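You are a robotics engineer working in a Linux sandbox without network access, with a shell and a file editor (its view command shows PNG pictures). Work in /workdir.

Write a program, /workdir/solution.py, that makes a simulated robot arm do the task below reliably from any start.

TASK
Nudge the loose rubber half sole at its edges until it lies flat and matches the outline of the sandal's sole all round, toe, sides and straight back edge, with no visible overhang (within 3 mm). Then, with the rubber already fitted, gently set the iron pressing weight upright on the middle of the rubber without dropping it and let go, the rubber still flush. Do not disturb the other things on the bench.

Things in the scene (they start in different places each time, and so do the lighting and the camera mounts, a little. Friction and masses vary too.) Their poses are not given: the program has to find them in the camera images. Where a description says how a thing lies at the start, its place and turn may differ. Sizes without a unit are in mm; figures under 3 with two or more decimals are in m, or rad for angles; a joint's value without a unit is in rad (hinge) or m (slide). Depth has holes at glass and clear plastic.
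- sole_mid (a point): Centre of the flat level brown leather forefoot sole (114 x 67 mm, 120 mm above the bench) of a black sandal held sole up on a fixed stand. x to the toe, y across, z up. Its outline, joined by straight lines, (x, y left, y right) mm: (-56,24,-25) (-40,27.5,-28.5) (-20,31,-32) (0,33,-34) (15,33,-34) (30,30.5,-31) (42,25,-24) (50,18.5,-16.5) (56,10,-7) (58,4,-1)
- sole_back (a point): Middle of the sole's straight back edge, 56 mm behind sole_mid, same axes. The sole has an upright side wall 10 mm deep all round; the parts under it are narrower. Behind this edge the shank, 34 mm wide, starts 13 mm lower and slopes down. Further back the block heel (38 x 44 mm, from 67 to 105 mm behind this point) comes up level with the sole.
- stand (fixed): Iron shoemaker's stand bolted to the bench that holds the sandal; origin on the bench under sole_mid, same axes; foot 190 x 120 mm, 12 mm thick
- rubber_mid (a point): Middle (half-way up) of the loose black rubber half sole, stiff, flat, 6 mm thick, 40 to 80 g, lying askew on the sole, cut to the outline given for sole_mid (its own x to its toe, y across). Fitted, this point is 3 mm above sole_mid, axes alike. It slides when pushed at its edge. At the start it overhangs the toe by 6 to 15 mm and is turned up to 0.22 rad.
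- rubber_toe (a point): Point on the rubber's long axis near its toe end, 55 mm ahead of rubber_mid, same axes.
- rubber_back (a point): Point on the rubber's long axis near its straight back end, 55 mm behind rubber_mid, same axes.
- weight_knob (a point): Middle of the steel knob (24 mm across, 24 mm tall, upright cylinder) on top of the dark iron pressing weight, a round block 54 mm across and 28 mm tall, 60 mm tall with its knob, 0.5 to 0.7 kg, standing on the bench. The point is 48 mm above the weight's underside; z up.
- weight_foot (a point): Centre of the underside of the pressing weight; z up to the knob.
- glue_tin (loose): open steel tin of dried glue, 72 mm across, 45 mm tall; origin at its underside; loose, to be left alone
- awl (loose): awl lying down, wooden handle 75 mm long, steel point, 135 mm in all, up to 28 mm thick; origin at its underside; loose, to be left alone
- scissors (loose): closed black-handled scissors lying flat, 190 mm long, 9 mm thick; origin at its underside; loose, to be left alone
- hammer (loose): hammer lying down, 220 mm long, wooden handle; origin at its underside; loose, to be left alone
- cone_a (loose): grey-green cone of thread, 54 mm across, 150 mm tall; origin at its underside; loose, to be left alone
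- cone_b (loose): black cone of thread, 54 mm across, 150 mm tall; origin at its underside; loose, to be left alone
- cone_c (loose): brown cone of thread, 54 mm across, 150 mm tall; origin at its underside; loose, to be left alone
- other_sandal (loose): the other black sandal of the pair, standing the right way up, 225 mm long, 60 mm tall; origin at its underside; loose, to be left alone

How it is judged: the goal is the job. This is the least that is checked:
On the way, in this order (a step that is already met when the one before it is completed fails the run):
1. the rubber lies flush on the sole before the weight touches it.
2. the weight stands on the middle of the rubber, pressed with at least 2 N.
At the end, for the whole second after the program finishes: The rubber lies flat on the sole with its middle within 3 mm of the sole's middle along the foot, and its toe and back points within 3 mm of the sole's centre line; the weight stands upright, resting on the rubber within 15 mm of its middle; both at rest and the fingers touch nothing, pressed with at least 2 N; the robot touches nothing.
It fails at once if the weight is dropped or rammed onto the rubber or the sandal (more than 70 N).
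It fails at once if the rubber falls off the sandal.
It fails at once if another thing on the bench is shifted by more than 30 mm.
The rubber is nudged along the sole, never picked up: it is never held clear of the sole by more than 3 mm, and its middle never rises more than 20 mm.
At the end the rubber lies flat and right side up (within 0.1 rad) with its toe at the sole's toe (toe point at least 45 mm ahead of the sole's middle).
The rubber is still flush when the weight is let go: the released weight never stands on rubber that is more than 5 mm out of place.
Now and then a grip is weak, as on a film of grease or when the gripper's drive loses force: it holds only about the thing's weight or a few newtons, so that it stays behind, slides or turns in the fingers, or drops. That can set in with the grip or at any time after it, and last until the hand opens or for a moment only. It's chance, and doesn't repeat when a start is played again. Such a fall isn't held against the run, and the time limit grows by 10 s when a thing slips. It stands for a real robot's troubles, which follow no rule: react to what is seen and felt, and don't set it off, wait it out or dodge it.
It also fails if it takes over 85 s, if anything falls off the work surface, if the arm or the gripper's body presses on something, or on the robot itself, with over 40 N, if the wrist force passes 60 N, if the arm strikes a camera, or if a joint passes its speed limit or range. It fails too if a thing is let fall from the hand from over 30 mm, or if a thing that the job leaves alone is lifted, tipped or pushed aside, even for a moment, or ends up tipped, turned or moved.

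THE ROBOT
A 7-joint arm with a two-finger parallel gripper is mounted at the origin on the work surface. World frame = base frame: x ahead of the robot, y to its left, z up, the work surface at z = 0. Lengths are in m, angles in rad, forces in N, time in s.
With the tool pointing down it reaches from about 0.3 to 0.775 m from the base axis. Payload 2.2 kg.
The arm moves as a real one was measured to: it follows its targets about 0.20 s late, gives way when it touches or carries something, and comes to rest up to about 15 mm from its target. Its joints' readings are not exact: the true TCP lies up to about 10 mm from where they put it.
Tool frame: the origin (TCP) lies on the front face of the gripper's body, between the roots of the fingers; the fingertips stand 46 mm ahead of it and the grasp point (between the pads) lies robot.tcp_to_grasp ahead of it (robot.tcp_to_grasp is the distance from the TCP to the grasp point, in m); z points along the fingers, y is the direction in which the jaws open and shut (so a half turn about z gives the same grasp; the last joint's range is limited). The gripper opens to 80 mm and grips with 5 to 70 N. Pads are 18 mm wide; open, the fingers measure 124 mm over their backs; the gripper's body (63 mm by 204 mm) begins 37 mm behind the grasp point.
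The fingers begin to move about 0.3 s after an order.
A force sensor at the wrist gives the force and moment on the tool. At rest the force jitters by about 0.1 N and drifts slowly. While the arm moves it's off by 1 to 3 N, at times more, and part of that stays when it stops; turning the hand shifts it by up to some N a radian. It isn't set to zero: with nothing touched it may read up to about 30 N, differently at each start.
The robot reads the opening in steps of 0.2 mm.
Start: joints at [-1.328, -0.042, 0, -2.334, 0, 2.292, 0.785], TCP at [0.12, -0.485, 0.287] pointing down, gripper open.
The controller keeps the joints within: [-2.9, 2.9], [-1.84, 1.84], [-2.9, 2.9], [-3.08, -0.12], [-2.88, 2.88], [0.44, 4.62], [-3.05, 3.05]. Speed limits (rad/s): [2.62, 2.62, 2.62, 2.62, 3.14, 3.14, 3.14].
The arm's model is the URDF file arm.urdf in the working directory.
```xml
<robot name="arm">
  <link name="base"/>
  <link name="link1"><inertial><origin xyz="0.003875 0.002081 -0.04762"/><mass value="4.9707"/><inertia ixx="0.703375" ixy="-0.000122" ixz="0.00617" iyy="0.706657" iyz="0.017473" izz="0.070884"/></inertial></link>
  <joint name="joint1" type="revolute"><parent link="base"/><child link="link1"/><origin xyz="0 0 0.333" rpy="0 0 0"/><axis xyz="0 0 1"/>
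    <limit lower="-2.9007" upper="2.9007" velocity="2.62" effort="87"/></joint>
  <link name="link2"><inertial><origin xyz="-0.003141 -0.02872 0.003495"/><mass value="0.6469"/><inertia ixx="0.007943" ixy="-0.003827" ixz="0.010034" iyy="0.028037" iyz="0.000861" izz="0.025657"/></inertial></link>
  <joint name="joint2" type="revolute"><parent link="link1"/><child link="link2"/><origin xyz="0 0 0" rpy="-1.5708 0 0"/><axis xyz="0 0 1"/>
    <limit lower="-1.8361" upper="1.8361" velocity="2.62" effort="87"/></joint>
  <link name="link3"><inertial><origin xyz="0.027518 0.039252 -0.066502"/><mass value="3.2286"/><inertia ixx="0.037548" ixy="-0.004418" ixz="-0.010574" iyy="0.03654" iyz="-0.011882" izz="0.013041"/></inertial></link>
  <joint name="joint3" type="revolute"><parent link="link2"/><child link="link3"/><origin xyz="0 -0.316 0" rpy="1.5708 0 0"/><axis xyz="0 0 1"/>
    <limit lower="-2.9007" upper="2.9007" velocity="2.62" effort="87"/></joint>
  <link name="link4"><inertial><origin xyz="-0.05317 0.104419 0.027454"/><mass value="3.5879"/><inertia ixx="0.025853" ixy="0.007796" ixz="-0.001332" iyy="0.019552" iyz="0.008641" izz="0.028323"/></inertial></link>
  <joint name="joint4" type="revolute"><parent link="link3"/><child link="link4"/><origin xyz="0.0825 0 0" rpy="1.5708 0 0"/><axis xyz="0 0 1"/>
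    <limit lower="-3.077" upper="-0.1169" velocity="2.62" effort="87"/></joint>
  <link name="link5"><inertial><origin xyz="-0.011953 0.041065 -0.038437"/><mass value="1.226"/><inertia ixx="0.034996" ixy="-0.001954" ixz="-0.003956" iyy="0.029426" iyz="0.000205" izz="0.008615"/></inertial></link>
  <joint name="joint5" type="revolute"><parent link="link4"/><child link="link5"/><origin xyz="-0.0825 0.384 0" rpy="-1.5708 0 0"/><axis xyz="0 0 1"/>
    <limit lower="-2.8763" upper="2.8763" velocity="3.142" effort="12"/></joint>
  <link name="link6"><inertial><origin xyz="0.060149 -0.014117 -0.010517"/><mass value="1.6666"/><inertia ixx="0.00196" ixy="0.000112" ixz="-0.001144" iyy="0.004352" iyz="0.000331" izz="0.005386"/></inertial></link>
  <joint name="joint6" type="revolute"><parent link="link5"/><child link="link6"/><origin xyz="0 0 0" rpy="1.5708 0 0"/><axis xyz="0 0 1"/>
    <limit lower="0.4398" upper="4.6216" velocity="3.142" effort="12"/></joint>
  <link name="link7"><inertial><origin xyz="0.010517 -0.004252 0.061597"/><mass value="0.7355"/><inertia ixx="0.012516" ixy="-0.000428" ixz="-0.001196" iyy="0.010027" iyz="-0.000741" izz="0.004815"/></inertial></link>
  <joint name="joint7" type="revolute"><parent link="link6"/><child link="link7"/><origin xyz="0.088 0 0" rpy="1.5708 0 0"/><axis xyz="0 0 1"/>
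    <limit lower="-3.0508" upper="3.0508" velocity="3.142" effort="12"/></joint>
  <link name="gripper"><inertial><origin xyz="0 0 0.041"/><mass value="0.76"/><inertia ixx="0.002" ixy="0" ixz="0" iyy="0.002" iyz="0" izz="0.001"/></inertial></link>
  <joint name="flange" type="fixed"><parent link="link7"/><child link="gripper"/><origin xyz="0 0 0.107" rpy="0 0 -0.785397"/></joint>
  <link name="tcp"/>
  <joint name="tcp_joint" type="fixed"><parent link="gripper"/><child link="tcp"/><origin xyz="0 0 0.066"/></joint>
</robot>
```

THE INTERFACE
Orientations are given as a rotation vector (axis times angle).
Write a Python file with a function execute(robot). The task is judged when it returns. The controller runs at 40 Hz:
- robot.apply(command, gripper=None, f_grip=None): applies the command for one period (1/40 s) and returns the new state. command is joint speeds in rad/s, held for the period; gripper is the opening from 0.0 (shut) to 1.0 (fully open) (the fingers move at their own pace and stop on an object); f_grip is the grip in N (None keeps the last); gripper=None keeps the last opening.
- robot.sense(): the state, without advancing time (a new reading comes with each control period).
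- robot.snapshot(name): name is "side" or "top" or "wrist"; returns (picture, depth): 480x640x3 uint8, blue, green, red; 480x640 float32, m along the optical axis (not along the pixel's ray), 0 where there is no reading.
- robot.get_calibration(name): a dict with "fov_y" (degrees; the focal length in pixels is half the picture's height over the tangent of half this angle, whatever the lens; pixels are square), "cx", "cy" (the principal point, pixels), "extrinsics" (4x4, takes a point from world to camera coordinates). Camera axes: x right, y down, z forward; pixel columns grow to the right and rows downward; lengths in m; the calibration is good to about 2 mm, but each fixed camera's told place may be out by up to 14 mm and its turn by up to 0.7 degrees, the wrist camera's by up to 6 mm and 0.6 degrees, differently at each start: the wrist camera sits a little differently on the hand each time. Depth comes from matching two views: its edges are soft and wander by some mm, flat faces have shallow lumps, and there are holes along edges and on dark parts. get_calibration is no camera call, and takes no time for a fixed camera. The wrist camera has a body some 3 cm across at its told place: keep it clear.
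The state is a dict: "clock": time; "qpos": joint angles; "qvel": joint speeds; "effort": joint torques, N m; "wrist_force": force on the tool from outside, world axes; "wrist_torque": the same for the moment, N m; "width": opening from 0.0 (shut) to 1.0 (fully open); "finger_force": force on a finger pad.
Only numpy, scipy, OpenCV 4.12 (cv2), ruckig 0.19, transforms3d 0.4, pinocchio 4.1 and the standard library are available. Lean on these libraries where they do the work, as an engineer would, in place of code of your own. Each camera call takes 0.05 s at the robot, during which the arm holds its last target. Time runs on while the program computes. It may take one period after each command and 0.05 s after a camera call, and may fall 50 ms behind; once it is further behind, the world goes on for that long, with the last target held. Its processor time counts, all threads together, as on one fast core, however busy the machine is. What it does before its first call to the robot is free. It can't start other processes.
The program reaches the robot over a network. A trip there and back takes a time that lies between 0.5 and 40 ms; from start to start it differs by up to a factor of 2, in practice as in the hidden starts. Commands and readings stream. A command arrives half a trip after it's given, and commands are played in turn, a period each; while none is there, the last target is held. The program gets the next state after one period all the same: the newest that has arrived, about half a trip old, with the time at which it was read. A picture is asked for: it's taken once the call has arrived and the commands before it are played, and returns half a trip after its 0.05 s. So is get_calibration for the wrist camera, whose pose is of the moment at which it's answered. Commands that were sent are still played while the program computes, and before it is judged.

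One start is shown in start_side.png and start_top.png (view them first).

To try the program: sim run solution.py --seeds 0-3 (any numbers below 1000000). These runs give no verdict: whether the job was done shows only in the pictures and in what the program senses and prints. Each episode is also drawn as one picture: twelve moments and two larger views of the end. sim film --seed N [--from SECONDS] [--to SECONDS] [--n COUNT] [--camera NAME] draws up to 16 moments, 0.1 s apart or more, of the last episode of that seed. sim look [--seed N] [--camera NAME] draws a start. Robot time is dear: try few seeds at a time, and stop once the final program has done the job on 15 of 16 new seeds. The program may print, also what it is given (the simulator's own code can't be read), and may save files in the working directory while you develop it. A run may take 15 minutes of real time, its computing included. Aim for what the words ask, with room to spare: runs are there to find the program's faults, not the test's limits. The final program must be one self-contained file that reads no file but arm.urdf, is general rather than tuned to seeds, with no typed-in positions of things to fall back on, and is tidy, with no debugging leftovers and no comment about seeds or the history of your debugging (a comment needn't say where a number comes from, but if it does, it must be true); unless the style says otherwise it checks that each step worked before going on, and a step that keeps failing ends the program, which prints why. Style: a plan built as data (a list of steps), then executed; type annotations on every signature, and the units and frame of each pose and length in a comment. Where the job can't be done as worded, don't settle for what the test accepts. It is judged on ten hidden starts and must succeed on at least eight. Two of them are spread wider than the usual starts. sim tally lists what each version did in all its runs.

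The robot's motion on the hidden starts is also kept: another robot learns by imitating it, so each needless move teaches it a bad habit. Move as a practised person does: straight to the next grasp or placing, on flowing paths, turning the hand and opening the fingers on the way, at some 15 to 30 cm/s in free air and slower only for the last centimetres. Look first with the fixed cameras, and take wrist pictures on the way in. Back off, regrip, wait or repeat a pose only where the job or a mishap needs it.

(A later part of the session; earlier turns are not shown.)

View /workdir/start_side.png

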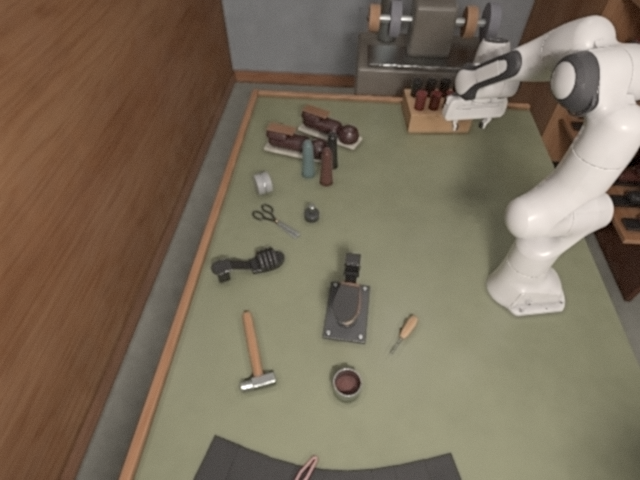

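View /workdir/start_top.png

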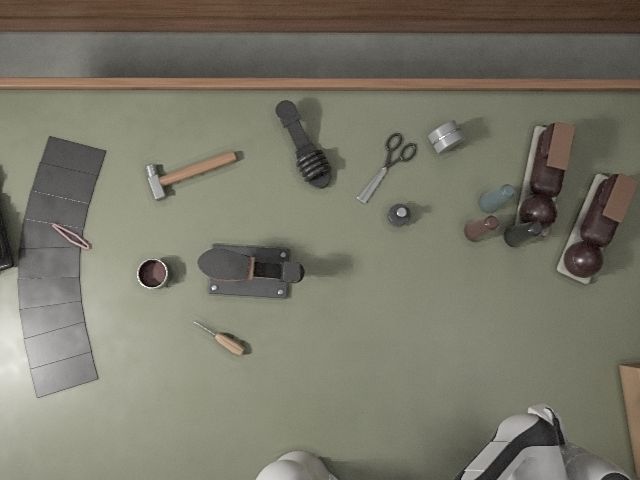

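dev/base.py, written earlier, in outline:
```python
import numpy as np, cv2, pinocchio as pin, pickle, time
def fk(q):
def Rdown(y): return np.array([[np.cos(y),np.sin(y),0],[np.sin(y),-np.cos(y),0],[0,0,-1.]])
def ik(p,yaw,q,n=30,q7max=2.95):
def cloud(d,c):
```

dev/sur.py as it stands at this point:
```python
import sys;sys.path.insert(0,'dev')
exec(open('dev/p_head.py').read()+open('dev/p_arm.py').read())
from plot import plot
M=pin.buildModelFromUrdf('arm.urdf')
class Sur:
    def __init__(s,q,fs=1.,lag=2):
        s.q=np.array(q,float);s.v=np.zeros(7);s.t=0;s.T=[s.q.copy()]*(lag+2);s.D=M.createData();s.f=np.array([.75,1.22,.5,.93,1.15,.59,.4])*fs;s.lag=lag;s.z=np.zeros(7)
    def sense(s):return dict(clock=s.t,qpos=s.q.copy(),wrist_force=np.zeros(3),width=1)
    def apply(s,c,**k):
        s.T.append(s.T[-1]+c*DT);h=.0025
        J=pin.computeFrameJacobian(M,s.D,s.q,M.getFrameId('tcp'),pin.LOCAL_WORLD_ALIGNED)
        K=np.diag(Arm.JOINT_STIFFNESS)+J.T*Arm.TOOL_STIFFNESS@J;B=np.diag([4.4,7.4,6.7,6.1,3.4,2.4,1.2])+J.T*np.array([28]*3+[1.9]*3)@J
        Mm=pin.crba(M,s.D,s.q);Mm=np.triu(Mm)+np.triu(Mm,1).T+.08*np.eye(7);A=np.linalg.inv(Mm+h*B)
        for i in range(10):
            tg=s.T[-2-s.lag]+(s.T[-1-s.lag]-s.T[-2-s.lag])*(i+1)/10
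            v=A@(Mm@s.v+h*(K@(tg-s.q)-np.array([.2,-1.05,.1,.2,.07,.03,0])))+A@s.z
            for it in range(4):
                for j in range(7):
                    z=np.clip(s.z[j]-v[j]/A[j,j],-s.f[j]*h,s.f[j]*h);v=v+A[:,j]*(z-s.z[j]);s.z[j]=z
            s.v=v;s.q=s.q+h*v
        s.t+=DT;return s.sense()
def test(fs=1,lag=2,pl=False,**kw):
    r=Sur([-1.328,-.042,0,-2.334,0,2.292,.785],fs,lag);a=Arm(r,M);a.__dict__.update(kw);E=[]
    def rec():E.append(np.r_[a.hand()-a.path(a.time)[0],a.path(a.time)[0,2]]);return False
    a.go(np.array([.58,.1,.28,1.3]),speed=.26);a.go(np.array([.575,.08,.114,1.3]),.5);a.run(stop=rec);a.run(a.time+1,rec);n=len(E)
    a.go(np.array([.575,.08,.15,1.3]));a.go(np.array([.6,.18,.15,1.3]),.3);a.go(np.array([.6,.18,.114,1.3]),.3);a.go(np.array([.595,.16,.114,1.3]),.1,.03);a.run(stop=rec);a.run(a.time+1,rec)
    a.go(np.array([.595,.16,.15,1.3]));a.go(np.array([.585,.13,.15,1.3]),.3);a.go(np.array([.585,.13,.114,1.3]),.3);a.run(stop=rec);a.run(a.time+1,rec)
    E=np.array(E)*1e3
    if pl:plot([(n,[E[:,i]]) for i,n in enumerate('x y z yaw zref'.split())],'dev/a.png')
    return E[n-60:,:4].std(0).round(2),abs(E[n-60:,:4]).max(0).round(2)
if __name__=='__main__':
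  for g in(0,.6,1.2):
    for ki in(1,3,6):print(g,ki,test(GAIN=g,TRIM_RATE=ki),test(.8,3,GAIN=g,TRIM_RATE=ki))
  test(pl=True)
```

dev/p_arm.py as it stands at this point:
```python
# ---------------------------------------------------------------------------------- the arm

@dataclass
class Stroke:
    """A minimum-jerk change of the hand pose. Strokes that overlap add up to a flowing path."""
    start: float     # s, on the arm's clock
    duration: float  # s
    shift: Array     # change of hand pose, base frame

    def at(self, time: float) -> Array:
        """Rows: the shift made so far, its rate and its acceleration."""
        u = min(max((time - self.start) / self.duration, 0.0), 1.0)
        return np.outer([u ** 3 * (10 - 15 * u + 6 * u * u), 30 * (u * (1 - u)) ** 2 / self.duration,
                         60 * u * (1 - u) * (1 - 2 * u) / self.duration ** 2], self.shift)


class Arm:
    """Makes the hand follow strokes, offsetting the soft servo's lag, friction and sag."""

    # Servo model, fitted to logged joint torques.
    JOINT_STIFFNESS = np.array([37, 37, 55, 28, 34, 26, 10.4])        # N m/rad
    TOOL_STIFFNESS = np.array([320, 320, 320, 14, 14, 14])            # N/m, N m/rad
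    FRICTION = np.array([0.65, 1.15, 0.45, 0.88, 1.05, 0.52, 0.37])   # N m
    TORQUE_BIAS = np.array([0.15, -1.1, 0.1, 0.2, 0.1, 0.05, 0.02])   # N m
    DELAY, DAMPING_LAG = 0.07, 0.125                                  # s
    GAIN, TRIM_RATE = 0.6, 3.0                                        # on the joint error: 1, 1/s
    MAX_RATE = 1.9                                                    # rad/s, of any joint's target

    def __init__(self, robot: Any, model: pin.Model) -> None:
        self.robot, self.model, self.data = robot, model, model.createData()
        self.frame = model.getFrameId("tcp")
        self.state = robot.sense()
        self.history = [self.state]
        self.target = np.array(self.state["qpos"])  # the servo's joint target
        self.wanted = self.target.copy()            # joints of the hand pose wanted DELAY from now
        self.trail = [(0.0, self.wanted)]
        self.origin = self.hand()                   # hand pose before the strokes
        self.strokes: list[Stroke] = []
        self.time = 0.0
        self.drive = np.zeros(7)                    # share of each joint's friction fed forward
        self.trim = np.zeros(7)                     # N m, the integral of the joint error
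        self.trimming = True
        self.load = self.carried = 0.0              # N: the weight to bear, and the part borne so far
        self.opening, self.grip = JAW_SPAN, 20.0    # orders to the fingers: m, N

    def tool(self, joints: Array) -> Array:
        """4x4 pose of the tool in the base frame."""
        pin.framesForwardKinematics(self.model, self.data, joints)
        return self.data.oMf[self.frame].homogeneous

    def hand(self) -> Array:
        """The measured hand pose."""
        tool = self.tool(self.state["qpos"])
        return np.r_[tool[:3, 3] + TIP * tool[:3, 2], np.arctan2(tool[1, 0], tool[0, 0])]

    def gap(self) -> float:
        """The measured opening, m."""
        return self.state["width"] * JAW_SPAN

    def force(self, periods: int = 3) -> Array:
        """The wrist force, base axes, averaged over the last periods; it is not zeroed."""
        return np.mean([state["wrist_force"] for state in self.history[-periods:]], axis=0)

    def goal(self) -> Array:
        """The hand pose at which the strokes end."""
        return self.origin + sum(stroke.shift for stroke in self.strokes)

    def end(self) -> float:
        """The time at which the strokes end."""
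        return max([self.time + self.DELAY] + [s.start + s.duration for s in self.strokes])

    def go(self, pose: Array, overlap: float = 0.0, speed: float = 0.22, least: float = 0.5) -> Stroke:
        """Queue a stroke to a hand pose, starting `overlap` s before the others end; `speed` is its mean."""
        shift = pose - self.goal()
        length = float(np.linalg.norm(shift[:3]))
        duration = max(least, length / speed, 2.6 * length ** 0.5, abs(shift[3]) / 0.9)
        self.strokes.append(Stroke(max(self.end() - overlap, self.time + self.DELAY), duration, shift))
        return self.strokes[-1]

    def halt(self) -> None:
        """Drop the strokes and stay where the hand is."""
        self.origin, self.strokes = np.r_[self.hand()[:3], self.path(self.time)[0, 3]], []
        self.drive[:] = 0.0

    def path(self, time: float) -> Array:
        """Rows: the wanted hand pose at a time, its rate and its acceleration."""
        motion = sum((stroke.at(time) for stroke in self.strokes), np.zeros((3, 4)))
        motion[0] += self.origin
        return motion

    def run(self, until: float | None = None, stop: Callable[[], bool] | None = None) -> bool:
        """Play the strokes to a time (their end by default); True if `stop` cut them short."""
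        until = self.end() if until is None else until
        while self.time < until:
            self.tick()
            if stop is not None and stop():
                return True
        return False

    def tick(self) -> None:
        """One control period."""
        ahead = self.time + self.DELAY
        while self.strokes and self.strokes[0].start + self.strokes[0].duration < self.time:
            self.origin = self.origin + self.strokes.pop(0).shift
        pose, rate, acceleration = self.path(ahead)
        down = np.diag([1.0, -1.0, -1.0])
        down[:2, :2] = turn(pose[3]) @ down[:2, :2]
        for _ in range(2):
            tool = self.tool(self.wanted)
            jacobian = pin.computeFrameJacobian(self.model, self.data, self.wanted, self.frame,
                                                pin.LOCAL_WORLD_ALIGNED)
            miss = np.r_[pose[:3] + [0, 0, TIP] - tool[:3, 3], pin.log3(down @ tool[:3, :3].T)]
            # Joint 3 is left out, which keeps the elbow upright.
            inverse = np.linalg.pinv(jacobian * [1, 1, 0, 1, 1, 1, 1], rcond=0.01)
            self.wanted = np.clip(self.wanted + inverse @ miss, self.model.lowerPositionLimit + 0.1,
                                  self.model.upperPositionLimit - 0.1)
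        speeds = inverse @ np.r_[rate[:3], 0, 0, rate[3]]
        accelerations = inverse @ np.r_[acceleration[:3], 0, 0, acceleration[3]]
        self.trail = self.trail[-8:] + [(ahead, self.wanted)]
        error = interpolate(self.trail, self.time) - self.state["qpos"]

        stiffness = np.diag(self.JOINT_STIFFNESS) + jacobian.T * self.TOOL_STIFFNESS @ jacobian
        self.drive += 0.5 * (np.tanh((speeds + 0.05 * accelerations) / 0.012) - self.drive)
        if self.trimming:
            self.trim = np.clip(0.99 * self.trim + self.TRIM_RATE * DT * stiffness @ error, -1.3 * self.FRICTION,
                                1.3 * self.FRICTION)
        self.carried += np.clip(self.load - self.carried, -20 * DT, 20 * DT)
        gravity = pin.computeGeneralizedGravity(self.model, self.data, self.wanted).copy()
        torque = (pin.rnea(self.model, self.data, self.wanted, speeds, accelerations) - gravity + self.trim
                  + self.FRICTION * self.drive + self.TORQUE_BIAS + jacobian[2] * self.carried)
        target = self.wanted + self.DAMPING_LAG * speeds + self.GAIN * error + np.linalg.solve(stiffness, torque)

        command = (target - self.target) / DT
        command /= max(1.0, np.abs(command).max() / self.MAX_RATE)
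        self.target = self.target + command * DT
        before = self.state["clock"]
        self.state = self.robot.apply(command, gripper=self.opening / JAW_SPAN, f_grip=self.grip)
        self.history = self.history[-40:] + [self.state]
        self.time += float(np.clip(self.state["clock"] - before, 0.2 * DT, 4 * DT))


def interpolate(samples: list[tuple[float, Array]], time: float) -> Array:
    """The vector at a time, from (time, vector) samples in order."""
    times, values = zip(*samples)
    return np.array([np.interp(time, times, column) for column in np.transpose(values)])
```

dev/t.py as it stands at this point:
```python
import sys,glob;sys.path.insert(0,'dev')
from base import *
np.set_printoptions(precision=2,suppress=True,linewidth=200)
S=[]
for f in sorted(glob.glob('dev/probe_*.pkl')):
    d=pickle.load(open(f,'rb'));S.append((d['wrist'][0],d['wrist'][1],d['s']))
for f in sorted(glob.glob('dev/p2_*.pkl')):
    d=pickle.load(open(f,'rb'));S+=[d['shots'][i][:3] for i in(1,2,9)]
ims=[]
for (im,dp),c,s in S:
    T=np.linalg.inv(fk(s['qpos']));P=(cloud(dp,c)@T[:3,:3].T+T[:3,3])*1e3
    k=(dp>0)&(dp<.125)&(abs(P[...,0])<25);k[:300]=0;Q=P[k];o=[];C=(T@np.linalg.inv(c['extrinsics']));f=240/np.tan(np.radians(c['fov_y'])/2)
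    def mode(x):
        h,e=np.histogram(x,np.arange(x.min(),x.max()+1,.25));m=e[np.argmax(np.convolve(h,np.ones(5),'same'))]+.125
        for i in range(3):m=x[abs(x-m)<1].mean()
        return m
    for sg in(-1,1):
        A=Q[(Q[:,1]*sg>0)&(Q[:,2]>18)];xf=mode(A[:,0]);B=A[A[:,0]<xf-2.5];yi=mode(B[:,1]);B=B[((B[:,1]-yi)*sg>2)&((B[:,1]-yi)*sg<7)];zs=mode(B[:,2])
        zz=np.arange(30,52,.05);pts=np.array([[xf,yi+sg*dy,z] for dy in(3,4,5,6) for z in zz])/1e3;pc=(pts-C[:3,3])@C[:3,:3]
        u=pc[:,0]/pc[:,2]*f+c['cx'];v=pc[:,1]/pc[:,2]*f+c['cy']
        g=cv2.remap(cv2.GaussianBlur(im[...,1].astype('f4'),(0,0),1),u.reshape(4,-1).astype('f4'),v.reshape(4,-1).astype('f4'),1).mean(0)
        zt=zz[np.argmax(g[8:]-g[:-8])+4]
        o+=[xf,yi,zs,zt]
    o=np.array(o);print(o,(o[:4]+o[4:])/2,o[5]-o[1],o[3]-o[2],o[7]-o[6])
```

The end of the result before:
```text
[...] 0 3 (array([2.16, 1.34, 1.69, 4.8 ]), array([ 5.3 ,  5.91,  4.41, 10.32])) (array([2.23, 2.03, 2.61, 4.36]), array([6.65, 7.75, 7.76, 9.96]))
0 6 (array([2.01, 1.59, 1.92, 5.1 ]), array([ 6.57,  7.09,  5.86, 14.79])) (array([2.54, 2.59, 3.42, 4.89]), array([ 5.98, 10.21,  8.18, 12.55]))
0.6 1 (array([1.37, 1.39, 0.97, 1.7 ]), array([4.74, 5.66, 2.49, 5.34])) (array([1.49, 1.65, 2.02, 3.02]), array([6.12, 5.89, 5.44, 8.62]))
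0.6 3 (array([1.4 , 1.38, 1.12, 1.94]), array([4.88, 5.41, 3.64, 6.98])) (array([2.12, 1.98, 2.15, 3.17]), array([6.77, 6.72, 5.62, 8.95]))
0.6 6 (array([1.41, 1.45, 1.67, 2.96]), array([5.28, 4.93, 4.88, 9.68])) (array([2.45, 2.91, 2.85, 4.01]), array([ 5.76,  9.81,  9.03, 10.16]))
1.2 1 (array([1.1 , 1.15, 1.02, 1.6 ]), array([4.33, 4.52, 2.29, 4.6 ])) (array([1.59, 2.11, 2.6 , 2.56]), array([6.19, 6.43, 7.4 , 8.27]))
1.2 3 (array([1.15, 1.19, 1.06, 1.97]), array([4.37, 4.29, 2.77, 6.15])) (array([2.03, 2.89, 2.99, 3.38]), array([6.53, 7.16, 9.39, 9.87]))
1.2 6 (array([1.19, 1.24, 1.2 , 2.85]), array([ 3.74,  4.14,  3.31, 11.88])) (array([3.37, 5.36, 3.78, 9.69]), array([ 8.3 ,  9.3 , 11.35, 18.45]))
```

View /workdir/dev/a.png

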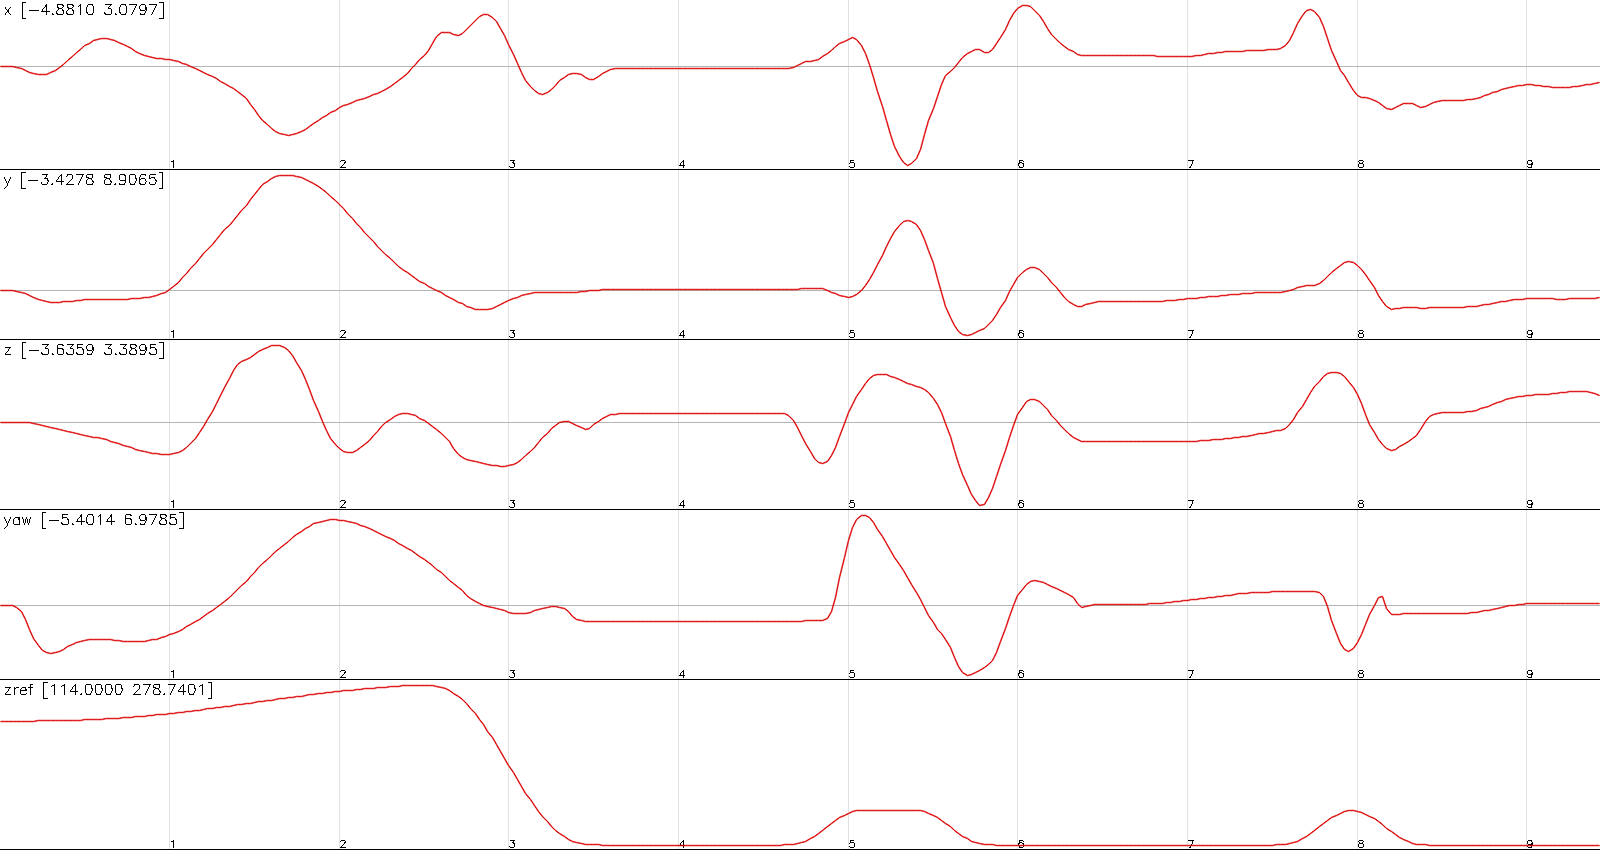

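```bash
cd /workdir; python3 - <<'E'
s=open('dev/p_arm.py').read()
s=s.replace('''    FRICTION = np''','''    JOINT_DAMPING = np.array([4.6, 7.5, 7.0, 6.3, 3.6, 2.6, 1.3])     # N m s/rad
    TOOL_DAMPING = np.array([30, 30, 30, 2, 2, 2])                    # N s/m, N m s/rad
    FRICTION = np''')
s=s.replace("    DELAY, DAMPING_LAG = 0.07, 0.125                                  # s\n","    DELAY = 0.07                                                      # s\n    KE,V0,KA,KV,LEAK=2.,.012,.05,0.,.99\n")
s=s.replace("np.tanh((speeds + 0.05 * accelerations) / 0.012)","np.tanh((speeds + self.KA * accelerations + self.KE * error) / self.V0)")
s=s.replace("        self.drive += 0.5","        damping = np.diag(self.JOINT_DAMPING) + jacobian.T * self.TOOL_DAMPING @ jacobian\n        self.drive += 0.5")
s=s.replace("+ self.FRICTION * self.drive","+ damping @ speeds + self.FRICTION * self.drive").replace("self.DAMPING_LAG * speeds + ","").replace("0.99 *","self.LEAK *")
s=s.replace("self.GAIN * error +","self.GAIN * error + self.KV*((interpolate(self.trail,self.time+DT/2)-interpolate(self.trail,self.time-DT/2))/DT-self.state['qvel']) +")
s=s.replace("2.6 * length","3.2 * length")
open('dev/p_arm.py','w').write(s)
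s=open('dev/sur.py').read().replace("wrist_force=","qvel=s.v+np.random.randn(7)*.001,wrist_force=")
s=s[:s.index("if __name__")]+'''
def ev(kw):
    r=[test(*x,**kw) for x in((1,2),(.85,3),(1.15,2))];return np.mean([np.linalg.norm(x[0][:3])+.3*np.linalg.norm(x[1][:3]) for x in r]),kw,r
if __name__=='__main__':
  from multiprocessing import Pool
  import random;c=random.choice
  R=Pool(4).map(ev,[dict(GAIN=c([.3,.6,1,1.5]),TRIM_RATE=c([0,1,2,4]),KE=c([0,1,2,4]),V0=c([.01,.02,.04]),KA=c([0,.03,.06]),KV=c([0,.05,.1,.15]),DELAY=c([.07,.08,.09])) for i in range(160)])
  R.sort(key=lambda r:r[0])
  for r in R[:10]:print(round(r[0],2),r[1])
  print(R[0][2]);test(pl=True,**R[0][1])
'''
open('dev/sur.py','w').write(s)
E
OMP_NUM_THREADS=1 OPENBLAS_NUM_THREADS=1 python3 dev/sur.py
```

```bash
cd /workdir; cat > dev/p_vis.py <<'E'
# ---------------------------------------------------------------------------------- seeing

@dataclass
class View:
    """A picture with its depth and the camera that took it."""
    picture: Array
    depth: Array   # m along the optical axis, 0 where there is none
    focal: float   # pixels
    centre: Array  # principal point, pixels
    pose: Array    # 4x4, the camera in the frame that points are given in

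    @staticmethod
    def of(shot: tuple[Array, Array], calibration: dict, pose: Array) -> View:
        focal = shot[1].shape[0] / 2 / np.tan(np.radians(calibration["fov_y"]) / 2)
        return View(shot[0], shot[1], focal, np.array([calibration["cx"], calibration["cy"]]), pose)

    def cloud(self, step: int = 1) -> Array:
        """The point seen by every step-th pixel, as an image; NaN where there is no depth."""
        depth = self.depth[::step, ::step]
        depth = np.where(depth > 0, depth, np.nan)
        across = (np.arange(0, self.depth.shape[1], step) - self.centre[0]) / self.focal
        down = (np.arange(0, self.depth.shape[0], step) - self.centre[1]) / self.focal
        points = np.dstack([across * depth, down[:, None] * depth, depth]).astype(np.float32)
        return cv2.transform(points, self.pose[:3])

    def sample(self, image: Array, places: Array, height: float) -> Array:
        """An image's values where a 2-D array of places (x, y) at a height is seen; NaN outside it."""
        points = (np.dstack([places, np.full(places.shape[:2], height)]) - self.pose[:3, 3]) @ self.pose[:3, :3]
        pixels = (points[..., :2] / points[..., 2:] * self.focal + self.centre).astype(np.float32)
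        return cv2.remap(image, pixels, None, cv2.INTER_LINEAR, borderValue=np.nan)


def commonest(values: Array, width: float) -> float:
    """The middle of the densest cluster, about `width` wide, among the values."""
    if values.size < 20:
        raise Failure("too little depth where a face was expected")
    counts, edges = np.histogram(values, np.arange(values.min(), values.max() + width, width / 4))
    middle = edges[np.argmax(ndimage.uniform_filter1d(counts.astype(float), 5, mode="constant"))]
    for _ in range(3):
        middle = values[np.abs(values - middle) < width].mean()
    return float(middle)


def bench_tilt(points: Array) -> tuple[Array, Array]:
    """The rotation that levels the bench among base-frame points (n x 3), and a point on the bench."""
    points = points[np.abs(points[:, 2]) < 0.05]
    near = np.abs(points[:, 2] - commonest(points[:, 2], 0.008)) < 0.015
    rows = np.c_[points[:, :2], np.ones(len(points))]
    for tolerance in (0.010, 0.006, 0.004, 0.004):
        plane = np.linalg.lstsq(rows[near], points[near, 2], rcond=None)[0]
        near = np.abs(rows @ plane - points[:, 2]) < tolerance
    return pin.exp3(np.array([-plane[1], plane[0], 0.0])), points[near].mean(axis=0)


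def mount_error(view: View) -> Array:
    """How far the open fingers appear from where they are, in a tool-frame wrist view (m, tool frame)."""
    points = view.cloud()[view.depth.shape[0] // 2:].reshape(-1, 3)
    points = points[(np.abs(points[:, 0]) < 0.025) & (np.abs(points[:, 2] - 0.037) < 0.019)]
    corners = []
    for side in (-1, 1):
        finger = points[points[:, 1] * side > 0]
        front = commonest(finger[:, 0], 0.001)
        finger = finger[finger[:, 0] < front - 0.0025]
        inner = commonest(finger[:, 1], 0.001)
        ledge = finger[np.abs((finger[:, 1] - inner) * side - 0.0045) < 0.0025]
        corners.append([front, inner, commonest(ledge[:, 2], 0.001)])
    error = np.mean(corners, axis=0) - [PAD_HALF, 0, PAD_SHOULDER]
    if abs(corners[1][1] - corners[0][1] - JAW_SPAN) > 0.004 or np.abs(error).max() > 0.012:
        raise Failure("the wrist camera does not show the fingers where they should be")
    return error


def rim(polygon: Array, spacing: float = 0.0015) -> tuple[Array, Array]:
    """Evenly spread points on an anticlockwise polygon, and the outward normal at each."""
    points, normals = [], []
    for start, side in zip(polygon, np.roll(polygon, -1, axis=0) - polygon):
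        length = np.linalg.norm(side)
        count = round(length / spacing)
        points.append(start + np.outer((np.arange(count) + 0.5) / count, side))
        normals.append(np.tile([side[1] / length, -side[0] / length], (count, 1)))
    return np.vstack(points), np.vstack(normals)


RIM, RIM_NORMALS = rim(OUTLINE)
HEEL_RIM, HEEL_NORMALS = rim(HEEL)


def outside_by(pose: Array, places: Array) -> Array:
    """How far places (x, y) lie outside the outline at a flat pose; negative inside."""
    return (into_frame(pose, places) @ RIM_NORMALS.T - (RIM * RIM_NORMALS).sum(axis=1)).max(axis=-1)


def edge_offsets(view: View, image: Array, height: float, places: Array, normals: Array, reach: float) -> Array:
    """How far along each normal the image last falls through zero, within `reach`; NaN if it does not."""
    steps = np.linspace(-reach, reach, 41)
    values = view.sample(image, places[:, None] + steps[:, None] * normals[:, None], height)
    falls = (values[:, :-1] > 0) & (values[:, 1:] <= 0)
    last = falls.shape[1] - 1 - np.argmax(falls[:, ::-1], axis=1)
    inner, outer = values[np.arange(len(values)), last], values[np.arange(len(values)), last + 1]
    share = inner / np.where(falls.any(axis=1), inner - outer, np.nan)
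    return steps[last] + share * (steps[1] - steps[0])


def refit(pose: Array, places: Array, normals: Array, offsets: Array, scale: float,
          prior: Array, trust: float) -> tuple[Array, int]:
    """Move a flat pose onto edges measured along normals, drawn to `prior` as by `trust` edge points.

    Also returns how many of the edge points agree with it to within `scale`.
    """
    seen = np.isfinite(offsets)
    arms, normals, offsets = places[seen] - pose[:2], normals[seen], offsets[seen]
    rows = np.c_[normals, arms[:, 0] * normals[:, 1] - arms[:, 1] * normals[:, 0]]
    pull = trust * np.diag([1, 1, 0.08 ** 2])
    change, weights = np.zeros(3), np.ones(len(offsets))
    for _ in range(5):
        change = np.linalg.solve(rows.T * weights @ rows + pull, rows.T * weights @ offsets + pull @ (prior - pose))
        weights = 1 / (1 + ((offsets - rows @ change) / scale) ** 2)
    return pose + change, int((weights > 0.5).sum())


def above(heights: Array, level: float) -> Array:
    """An image that is positive where a height image is over a level, with its holes bridged."""
    signs = np.nan_to_num(np.sign(heights - level)).astype(np.float32)
    return cv2.GaussianBlur(signs, (0, 0), 2.0) + 0.02 * cv2.blur(signs, (25, 25))


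def leather(picture: Array) -> Array:
    """An image that is positive where the picture is brown, in light or shade."""
    _, green, red = cv2.split(cv2.GaussianBlur(picture, (3, 3), 0).astype(np.float32))
    return (red - green) / (red + green + 20) - 0.075


def fit_rubber(view: View, heights: Array, top: float, guess: Array, reaches: tuple[float, ...]) -> tuple[Array, int]:
    """The rubber's flat pose (base frame) from the edge of its top face, and the edge points that agree."""
    face = above(heights, top - RUBBER_THICKNESS / 2)
    face[cv2.dilate((heights > top + 0.006).astype(np.uint8), np.ones((15, 15))) > 0] = np.nan  # the fingers
    pose = guess
    for reach in reaches:
        places, normals = from_frame(pose, RIM), RIM_NORMALS @ turn(pose[2]).T
        # Where the camera faces the rubber's wall, the edge in the image is half-way down that wall.
        facing = np.maximum(((view.pose[:2, 3] - places) * normals).sum(axis=1), 0) / (view.pose[2, 3] - top)
        offsets = edge_offsets(view, face, top, places, normals, reach) - facing * RUBBER_THICKNESS / 2
        pose, agreeing = refit(pose, places, normals, offsets, reach / 5, pose, 0.1)
    return pose, agreeing


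def fit_sole(view: View, heights: Array, top: float, rubber: Array, guess: Array, reaches: tuple[float, ...],
             trust: float) -> tuple[Array, int]:
    """The sole's flat pose (base frame) from the bare leather's edge and the heel, and the points that agree."""
    level, eye = top - RUBBER_THICKNESS, view.pose[:3, 3]
    brown, heel = leather(view.picture), above(heights, level - 0.003)
    heel[cv2.dilate((heights > top + 0.006).astype(np.uint8), np.ones((15, 15))) > 0] = np.nan  # the fingers
    pose = guess
    for reach in reaches:
        places = from_frame(pose, np.vstack([RIM, HEEL_RIM]))
        normals = np.vstack([RIM_NORMALS, HEEL_NORMALS]) @ turn(pose[2]).T
        count = len(RIM)
        offsets = np.r_[edge_offsets(view, brown, level, places[:count], normals[:count], reach),
                        edge_offsets(view, heel, level, places[count:], normals[count:], reach)]
        edges = places + np.nan_to_num(offsets)[:, None] * normals
        sighted = edges + (eye[:2] - edges) * RUBBER_THICKNESS / (eye[2] - level)  # at the rubber's top
        hidden = np.minimum(outside_by(rubber, sighted), outside_by(rubber, edges)) < 0.0008
        offsets[hidden | (((eye[:2] - places) * normals).sum(axis=1) > 0)] = np.nan
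        pose, agreeing = refit(pose, places, normals, offsets, reach / 5, guess, trust)
    return pose, agreeing


E
cat > dev/t.py <<'E'
import sys,glob,pickle,time;sys.path.insert(0,'dev')
from base import fk
exec(open('dev/p_head.py').read()+open('dev/p_vis.py').read())
cv2.setNumThreads(1)
np.set_printoptions(precision=2,suppress=True,linewidth=200)
def draw(v,pose,z,col,im,poly=OUTLINE):
    p=(np.c_[from_frame(pose,poly),np.full(len(poly),z)]-v.pose[:3,3])@v.pose[:3,:3];p=p[:,:2]/p[:,2:]*v.focal+v.centre
    cv2.polylines(im,[np.round(p*16).astype('i4')],True,col,1,cv2.LINE_AA,4)
rows=[]
for f in sorted(glob.glob('dev/p2_*.pkl')):
    d=pickle.load(open(f,'rb'));sh,c,s,_=d['shots'][0]
    mount=np.linalg.inv(fk(s['qpos']))@np.linalg.inv(c['extrinsics']);e=mount_error(View.of(sh,c,mount));mount[:3,3]-=e;print(e*1e3)
    rub=np.r_[d['mid'],d['yaw']];sole=None;ims=[]
    for i in range(1,9):
        t0=time.time();sh,c,s,_=d['shots'][i];T=fk(s['qpos']);v=View.of(sh,c,T@mount)
        R,b=bench_tilt(v.cloud(8).reshape(-1,3));tip=T[:3,3]+TIP*T[:3,2]
        if len(sys.argv)>1:v.pose[:3,:3]=R@v.pose[:3,:3];v.pose[:3,3]=tip+R@(v.pose[:3,3]-tip)
        P=v.cloud();H=P[...,2];Q=P[::4,::4].reshape(-1,3);Q=Q[(np.linalg.norm(Q[:,:2]-rub[:2],axis=1)<.08)&(abs(Q[:,2]-.126)<.02)];top=commonest(Q[:,2],.002)
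        if i==1:rub=np.r_[Q[abs(Q[:,2]-top)<.003,:2].mean(0),rub[2]]
        rub,n=fit_rubber(v,H,top,rub,(.015,.008,.004,.002))
        sole,m=fit_sole(v,H,top,rub,np.r_[from_frame(rub,[-.01,0]),d['yaw']] if sole is None else sole,(.025,.012,.006,.003,.002),.01)
        print(i,'tilt',pin.log3(R)*1e3,'top %.2f bench %.2f'%(top*1e3,b[2]*1e3),rub*1e3,n,sole*1e3,m,np.r_[into_frame(sole,rub[:2]),rub[2]-sole[2]]*1e3,'%.3f'%(time.time()-t0))
        im=sh[0].copy();draw(v,rub,top,(0,255,255),im);draw(v,sole,top-.006,(255,0,0),im);draw(v,sole,top-.006,(255,0,0),im,HEEL);ims.append(im)
    rows.append(np.hstack([ims[0],ims[1],ims[3]]))
cv2.imwrite('dev/b.png',np.vstack(rows))
E
python3 dev/t.py; python3 dev/t.py 1
```

View /workdir/dev/b.png

```text
1.4 {'GAIN': 1, 'TRIM_RATE': 0, 'KE': 1, 'V0': 0.01, 'KA': 0.06, 'KV': 0.1, 'DELAY': 0.08}
1.41 {'GAIN': 1, 'TRIM_RATE': 0, 'KE': 4, 'V0': 0.01, 'KA': 0.03, 'KV': 0.1, 'DELAY': 0.09}
1.43 {'GAIN': 1.5, 'TRIM_RATE': 0, 'KE': 4, 'V0': 0.01, 'KA': 0.03, 'KV': 0.1, 'DELAY': 0.09}
1.48 {'GAIN': 1.5, 'TRIM_RATE': 1, 'KE': 2, 'V0': 0.01, 'KA': 0.03, 'KV': 0.1, 'DELAY': 0.09}
1.53 {'GAIN': 0.6, 'TRIM_RATE': 0, 'KE': 1, 'V0': 0.02, 'KA': 0.03, 'KV': 0.1, 'DELAY': 0.08}
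1.54 {'GAIN': 1, 'TRIM_RATE': 0, 'KE': 4, 'V0': 0.01, 'KA': 0.03, 'KV': 0.1, 'DELAY': 0.07}
1.54 {'GAIN': 1.5, 'TRIM_RATE': 0, 'KE': 1, 'V0': 0.01, 'KA': 0, 'KV': 0.1, 'DELAY': 0.08}
1.55 {'GAIN': 1.5, 'TRIM_RATE': 0, 'KE': 1, 'V0': 0.01, 'KA': 0, 'KV': 0.1, 'DELAY': 0.08}
1.62 {'GAIN': 1, 'TRIM_RATE': 1, 'KE': 1, 'V0': 0.01, 'KA': 0.06, 'KV': 0.1, 'DELAY': 0.09}
1.65 {'GAIN': 0.6, 'TRIM_RATE': 1, 'KE': 1, 'V0': 0.01, 'KA': 0, 'KV': 0.1, 'DELAY': 0.08}
[(array([0.24, 0.38, 0.32, 0.66]), array([0.94, 1.62, 0.67, 2.3 ])), (array([0.29, 0.46, 0.64, 0.99]), array([0.98, 1.65, 1.77, 2.14])), (array([0.37, 0.46, 0.51, 1.27]), array([1.39, 1.33, 0.92, 3.18]))]
```

```text
[-0.35 -0.92 -3.03]
1 tilt [10.32 15.75  0.  ] top 131.50 bench 5.18 [ 577.06   97.53 1078.23] 73 [ 568.06   90.83 1187.93] 86 [   9.58   -5.85 -109.7 ] 0.051
2 tilt [ 8.58 15.93 -0.  ] top 131.63 bench 4.90 [ 576.85   98.77 1072.28] 134 [ 567.18   91.08 1211.46] 89 [  10.6    -6.35 -139.18] 0.043
3 tilt [ 7.24 15.72  0.  ] top 131.66 bench 4.77 [ 576.43   99.39 1082.94] 146 [ 567.12   92.55 1205.42] 103 [   9.72   -6.25 -122.48] 0.036
4 tilt [ 8.92 14.71  0.  ] top 131.25 bench 4.80 [ 575.34   99.6  1084.83] 100 [ 565.78   91.73 1207.58] 72 [  10.75   -6.14 -122.75] 0.033
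5 tilt [ 6.48 16.22  0.  ] top 131.95 bench 5.15 [ 577.     99.44 1091.7 ] 87 [ 567.54   92.71 1210.73] 18 [   9.63   -6.48 -119.03] 0.040
6 tilt [ 6.83 16.24  0.  ] top 131.94 bench 5.19 [ 577.01   99.48 1089.56] 103 [ 567.59   92.7  1210.9 ] 36 [   9.66   -6.42 -121.34] 0.033
7 tilt [ 7.11 16.07 -0.  ] top 131.98 bench 5.24 [ 576.97   99.3  1083.86] 112 [ 567.72   92.64 1215.94] 35 [   9.46   -6.36 -132.08] 0.031
8 tilt [ 3.76 22.03  0.  ] top 131.40 bench 5.24 [ 576.94   98.71 1085.23] 111 [ 567.99   90.83 1206.74] 72 [  10.55   -5.56 -121.51] 0.029
[-3.15 -5.23 -1.53]
1 tilt [18.71 17.24 -0.  ] top 132.02 bench 6.26 [ 619.15  -81.65 1652.22] 63 [ 624.77  -90.5  1797.68] 74 [   9.88    3.49 -145.46] 0.034
2 tilt [15.99 17.45  0.  ] top 132.27 bench 5.73 [ 618.76  -79.49 1651.5 ] 128 [ 624.63  -87.93 1802.32] 76 [   9.57    3.78 -150.82] 0.034
3 tilt [15.61 17.5  -0.  ] top 132.16 bench 5.30 [ 618.22  -77.91 1652.41] 108 [ 624.51  -87.45 1805.95] 27 [  10.74    3.89 -153.54] 0.029
4 tilt [17.61 16.01 -0.  ] top 131.52 bench 6.05 [ 616.95  -79.08 1652.43] 115 [ 622.83  -87.31 1802.6 ] 77 [   9.36    3.84 -150.17] 0.034
5 tilt [14.52 18.12 -0.  ] top 132.26 bench 5.40 [ 618.65  -77.09 1638.31] 40 [ 622.83  -87.31 1802.6 ] 0 [  10.9     1.72 -164.29] 0.032
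6 tilt [14.06 18.06 -0.  ] top 132.27 bench 5.50 [ 618.76  -77.14 1646.15] 61 [ 622.83  -87.31 1802.6 ] 0 [  10.83    1.63 -156.45] 0.040
7 tilt [14.35 17.93  0.  ] top 132.40 bench 5.29 [ 619.47  -77.05 1667.25] 66 [ 622.83  -87.31 1802.6 ] 0 [  10.76    0.91 -135.36] 0.038
8 tilt [ 8.38 15.47  0.  ] top 132.35 bench 4.58 [ 618.97  -78.75 1643.97] 81 [ 624.28  -86.43 1808.26] 47 [   8.71    3.35 -164.28] 0.033
[-5.42 -0.67 -0.08]
1 tilt [12.79 26.06  0.  ] top 132.08 bench 5.03 [ 629.73   83.58 1041.71] 118 [ 628.61   71.94 1250.5 ] 71 [  11.4     2.61 -208.79] 0.028
2 tilt [10.98 26.15 -0.  ] top 132.17 bench 5.18 [ 628.31   85.32 1044.15] 102 [ 627.96   73.76 1236.56] 73 [  11.03    3.47 -192.41] 0.031
3 tilt [10.18 25.85  0.  ] top 132.18 bench 5.29 [ 627.45   86.4  1044.2 ] 140 [ 627.32   75.06 1233.28] 68 [  10.75    3.63 -189.09] 0.038
4 tilt [11.95 25.22  0.  ] top 131.70 bench 5.26 [ 627.01   86.71 1032.96] 82 [ 625.97   74.29 1239.24] 76 [  12.08    3.06 -206.28] 0.033
5 tilt [ 9.55 26.64 -0.  ] top 132.57 bench 5.58 [ 627.93   86.53 1059.39] 72 [ 625.97   74.29 1239.24] 0 [  12.21    2.14 -179.85] 0.033
6 tilt [ 9.54 26.24 -0.  ] top 132.40 bench 5.66 [ 628.05   86.65 1062.35] 86 [ 627.03   73.86 1237.44] 7 [  12.42    3.22 -175.09] 0.031
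7 tilt [ 9.01 26.41  0.  ] top 132.48 bench 5.82 [ 627.97   86.59 1061.6 ] 82 [ 627.04   73.82 1236.53] 12 [  12.37    3.31 -174.93] 0.035
8 tilt [10.13 13.59  0.  ] top 132.35 bench 6.06 [ 626.86   85.21 1038.57] 89 [ 627.09   72.95 1221.99] 34 [  11.44    4.41 -183.42] 0.035
[-0.35 -0.92 -3.03]
1 tilt [10.32 15.75  0.  ] top 131.50 bench 5.18 [ 574.69   99.25 1079.73] 72 [ 565.48   91.99 1187.77] 79 [  10.17   -5.83 -108.03] 0.037
2 tilt [ 8.58 15.93 -0.  ] top 131.59 bench 4.90 [ 575.54   99.48 1072.55] 124 [ 565.85   91.79 1210.99] 94 [  10.61   -6.36 -138.44] 0.039
3 tilt [ 7.24 15.72  0.  ] top 131.60 bench 4.77 [ 575.79   99.66 1082.63] 154 [ 566.42   92.8  1207.04] 103 [   9.75   -6.31 -124.41] 0.034
4 tilt [ 8.92 14.71  0.  ] top 131.42 bench 4.80 [ 574.76   99.96 1087.89] 102 [ 565.21   92.1  1209.13] 68 [  10.73   -6.15 -121.24] 0.032
5 tilt [ 6.48 16.22  0.  ] top 131.83 bench 5.15 [ 576.34   99.7  1086.27] 86 [ 566.78   92.61 1212.46] 18 [   9.99   -6.46 -126.19] 0.032
6 tilt [ 6.83 16.24  0.  ] top 131.83 bench 5.19 [ 576.32   99.76 1084.41] 99 [ 566.76   92.51 1212.12] 37 [  10.15   -6.4  -127.71] 0.032
7 tilt [ 7.11 16.07 -0.  ] top 131.86 bench 5.24 [ 576.32   99.59 1079.92] 107 [ 566.89   92.45 1216.4 ] 35 [   9.96   -6.37 -136.48] 0.030
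8 tilt [ 3.76 22.03  0.  ] top 131.28 bench 5.24 [ 575.09   98.96 1087.4 ] 127 [ 565.94   91.26 1207.14] 73 [  10.45   -5.81 -119.74] 0.034
[-3.15 -5.23 -1.53]
1 tilt [18.71 17.24 -0.  ] top 132.01 bench 6.26 [ 616.43  -78.34 1640.16] 62 [ 621.71  -86.92 1807.06] 71 [   9.58    3.12 -166.9 ] 0.034
2 tilt [15.99 17.45  0.  ] top 132.08 bench 5.73 [ 617.21  -77.71 1649.36] 112 [ 622.79  -85.58 1801.26] 76 [   8.93    3.63 -151.9 ] 0.030
3 tilt [15.61 17.5  -0.  ] top 132.13 bench 5.30 [ 617.54  -77.42 1649.12] 112 [ 623.3   -85.7  1798.81] 26 [   9.36    3.74 -149.69] 0.031
4 tilt [17.61 16.01 -0.  ] top 132.37 bench 6.05 [ 616.22  -77.58 1648.23] 105 [ 621.76  -85.84 1801.03] 77 [   9.31    3.51 -152.8 ] 0.035
5 tilt [14.52 18.12 -0.  ] top 132.05 bench 5.40 [ 618.16  -76.76 1636.36] 37 [ 621.76  -85.84 1801.03] 0 [   9.67    1.43 -164.67] 0.032
6 tilt [14.06 18.06 -0.  ] top 132.07 bench 5.50 [ 618.21  -76.83 1641.64] 61 [ 621.76  -85.84 1801.03] 0 [   9.59    1.41 -159.39] 0.037
7 tilt [14.35 17.93  0.  ] top 132.02 bench 5.29 [ 618.93  -76.75 1663.72] 59 [ 621.76  -85.84 1801.03] 0 [   9.5     0.68 -137.3 ] 0.046
8 tilt [ 8.38 15.47  0.  ] top 131.71 bench 4.58 [ 617.64  -77.71 1646.65] 89 [ 623.05  -85.63 1810.88] 49 [   8.98    3.37 -164.22] 0.037
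[-5.42 -0.67 -0.08]
1 tilt [12.79 26.06  0.  ] top 132.17 bench 5.03 [ 625.83   85.62 1039.05] 108 [ 624.94   74.66 1252.33] 56 [  10.69    2.58 -213.28] 0.035
2 tilt [10.98 26.15 -0.  ] top 132.32 bench 5.18 [ 626.23   86.28 1041.35] 84 [ 625.74   74.97 1240.7 ] 71 [  10.86    3.2  -199.35] 0.040
3 tilt [10.18 25.85  0.  ] top 132.34 bench 5.29 [ 626.53   86.92 1040.17] 140 [ 626.09   75.69 1238.08] 79 [  10.76    3.25 -197.91] 0.035
4 tilt [11.95 25.22  0.  ] top 132.19 bench 5.26 [ 626.08   87.16 1035.89] 92 [ 625.03   74.98 1242.21] 83 [  11.87    2.94 -206.32] 0.036
5 tilt [ 9.55 26.64 -0.  ] top 132.56 bench 5.58 [ 626.84   86.92 1048.02] 71 [ 625.03   74.98 1242.21] 0 [  11.89    2.14 -194.19] 0.035
6 tilt [ 9.54 26.24 -0.  ] top 132.54 bench 5.66 [ 627.04   87.02 1056.51] 74 [ 626.12   75.05 1237.81] 6 [  11.61    3.05 -181.29] 0.036
7 tilt [ 9.01 26.41  0.  ] top 132.56 bench 5.82 [ 626.93   87.02 1051.63] 76 [ 626.18   75.01 1237.45] 12 [  11.59    3.22 -185.82] 0.032
8 tilt [10.13 13.59  0.  ] top 132.33 bench 6.06 [ 625.77   86.07 1039.66] 111 [ 626.36   73.71 1215.09] 34 [  11.38    4.86 -175.43] 0.033
```

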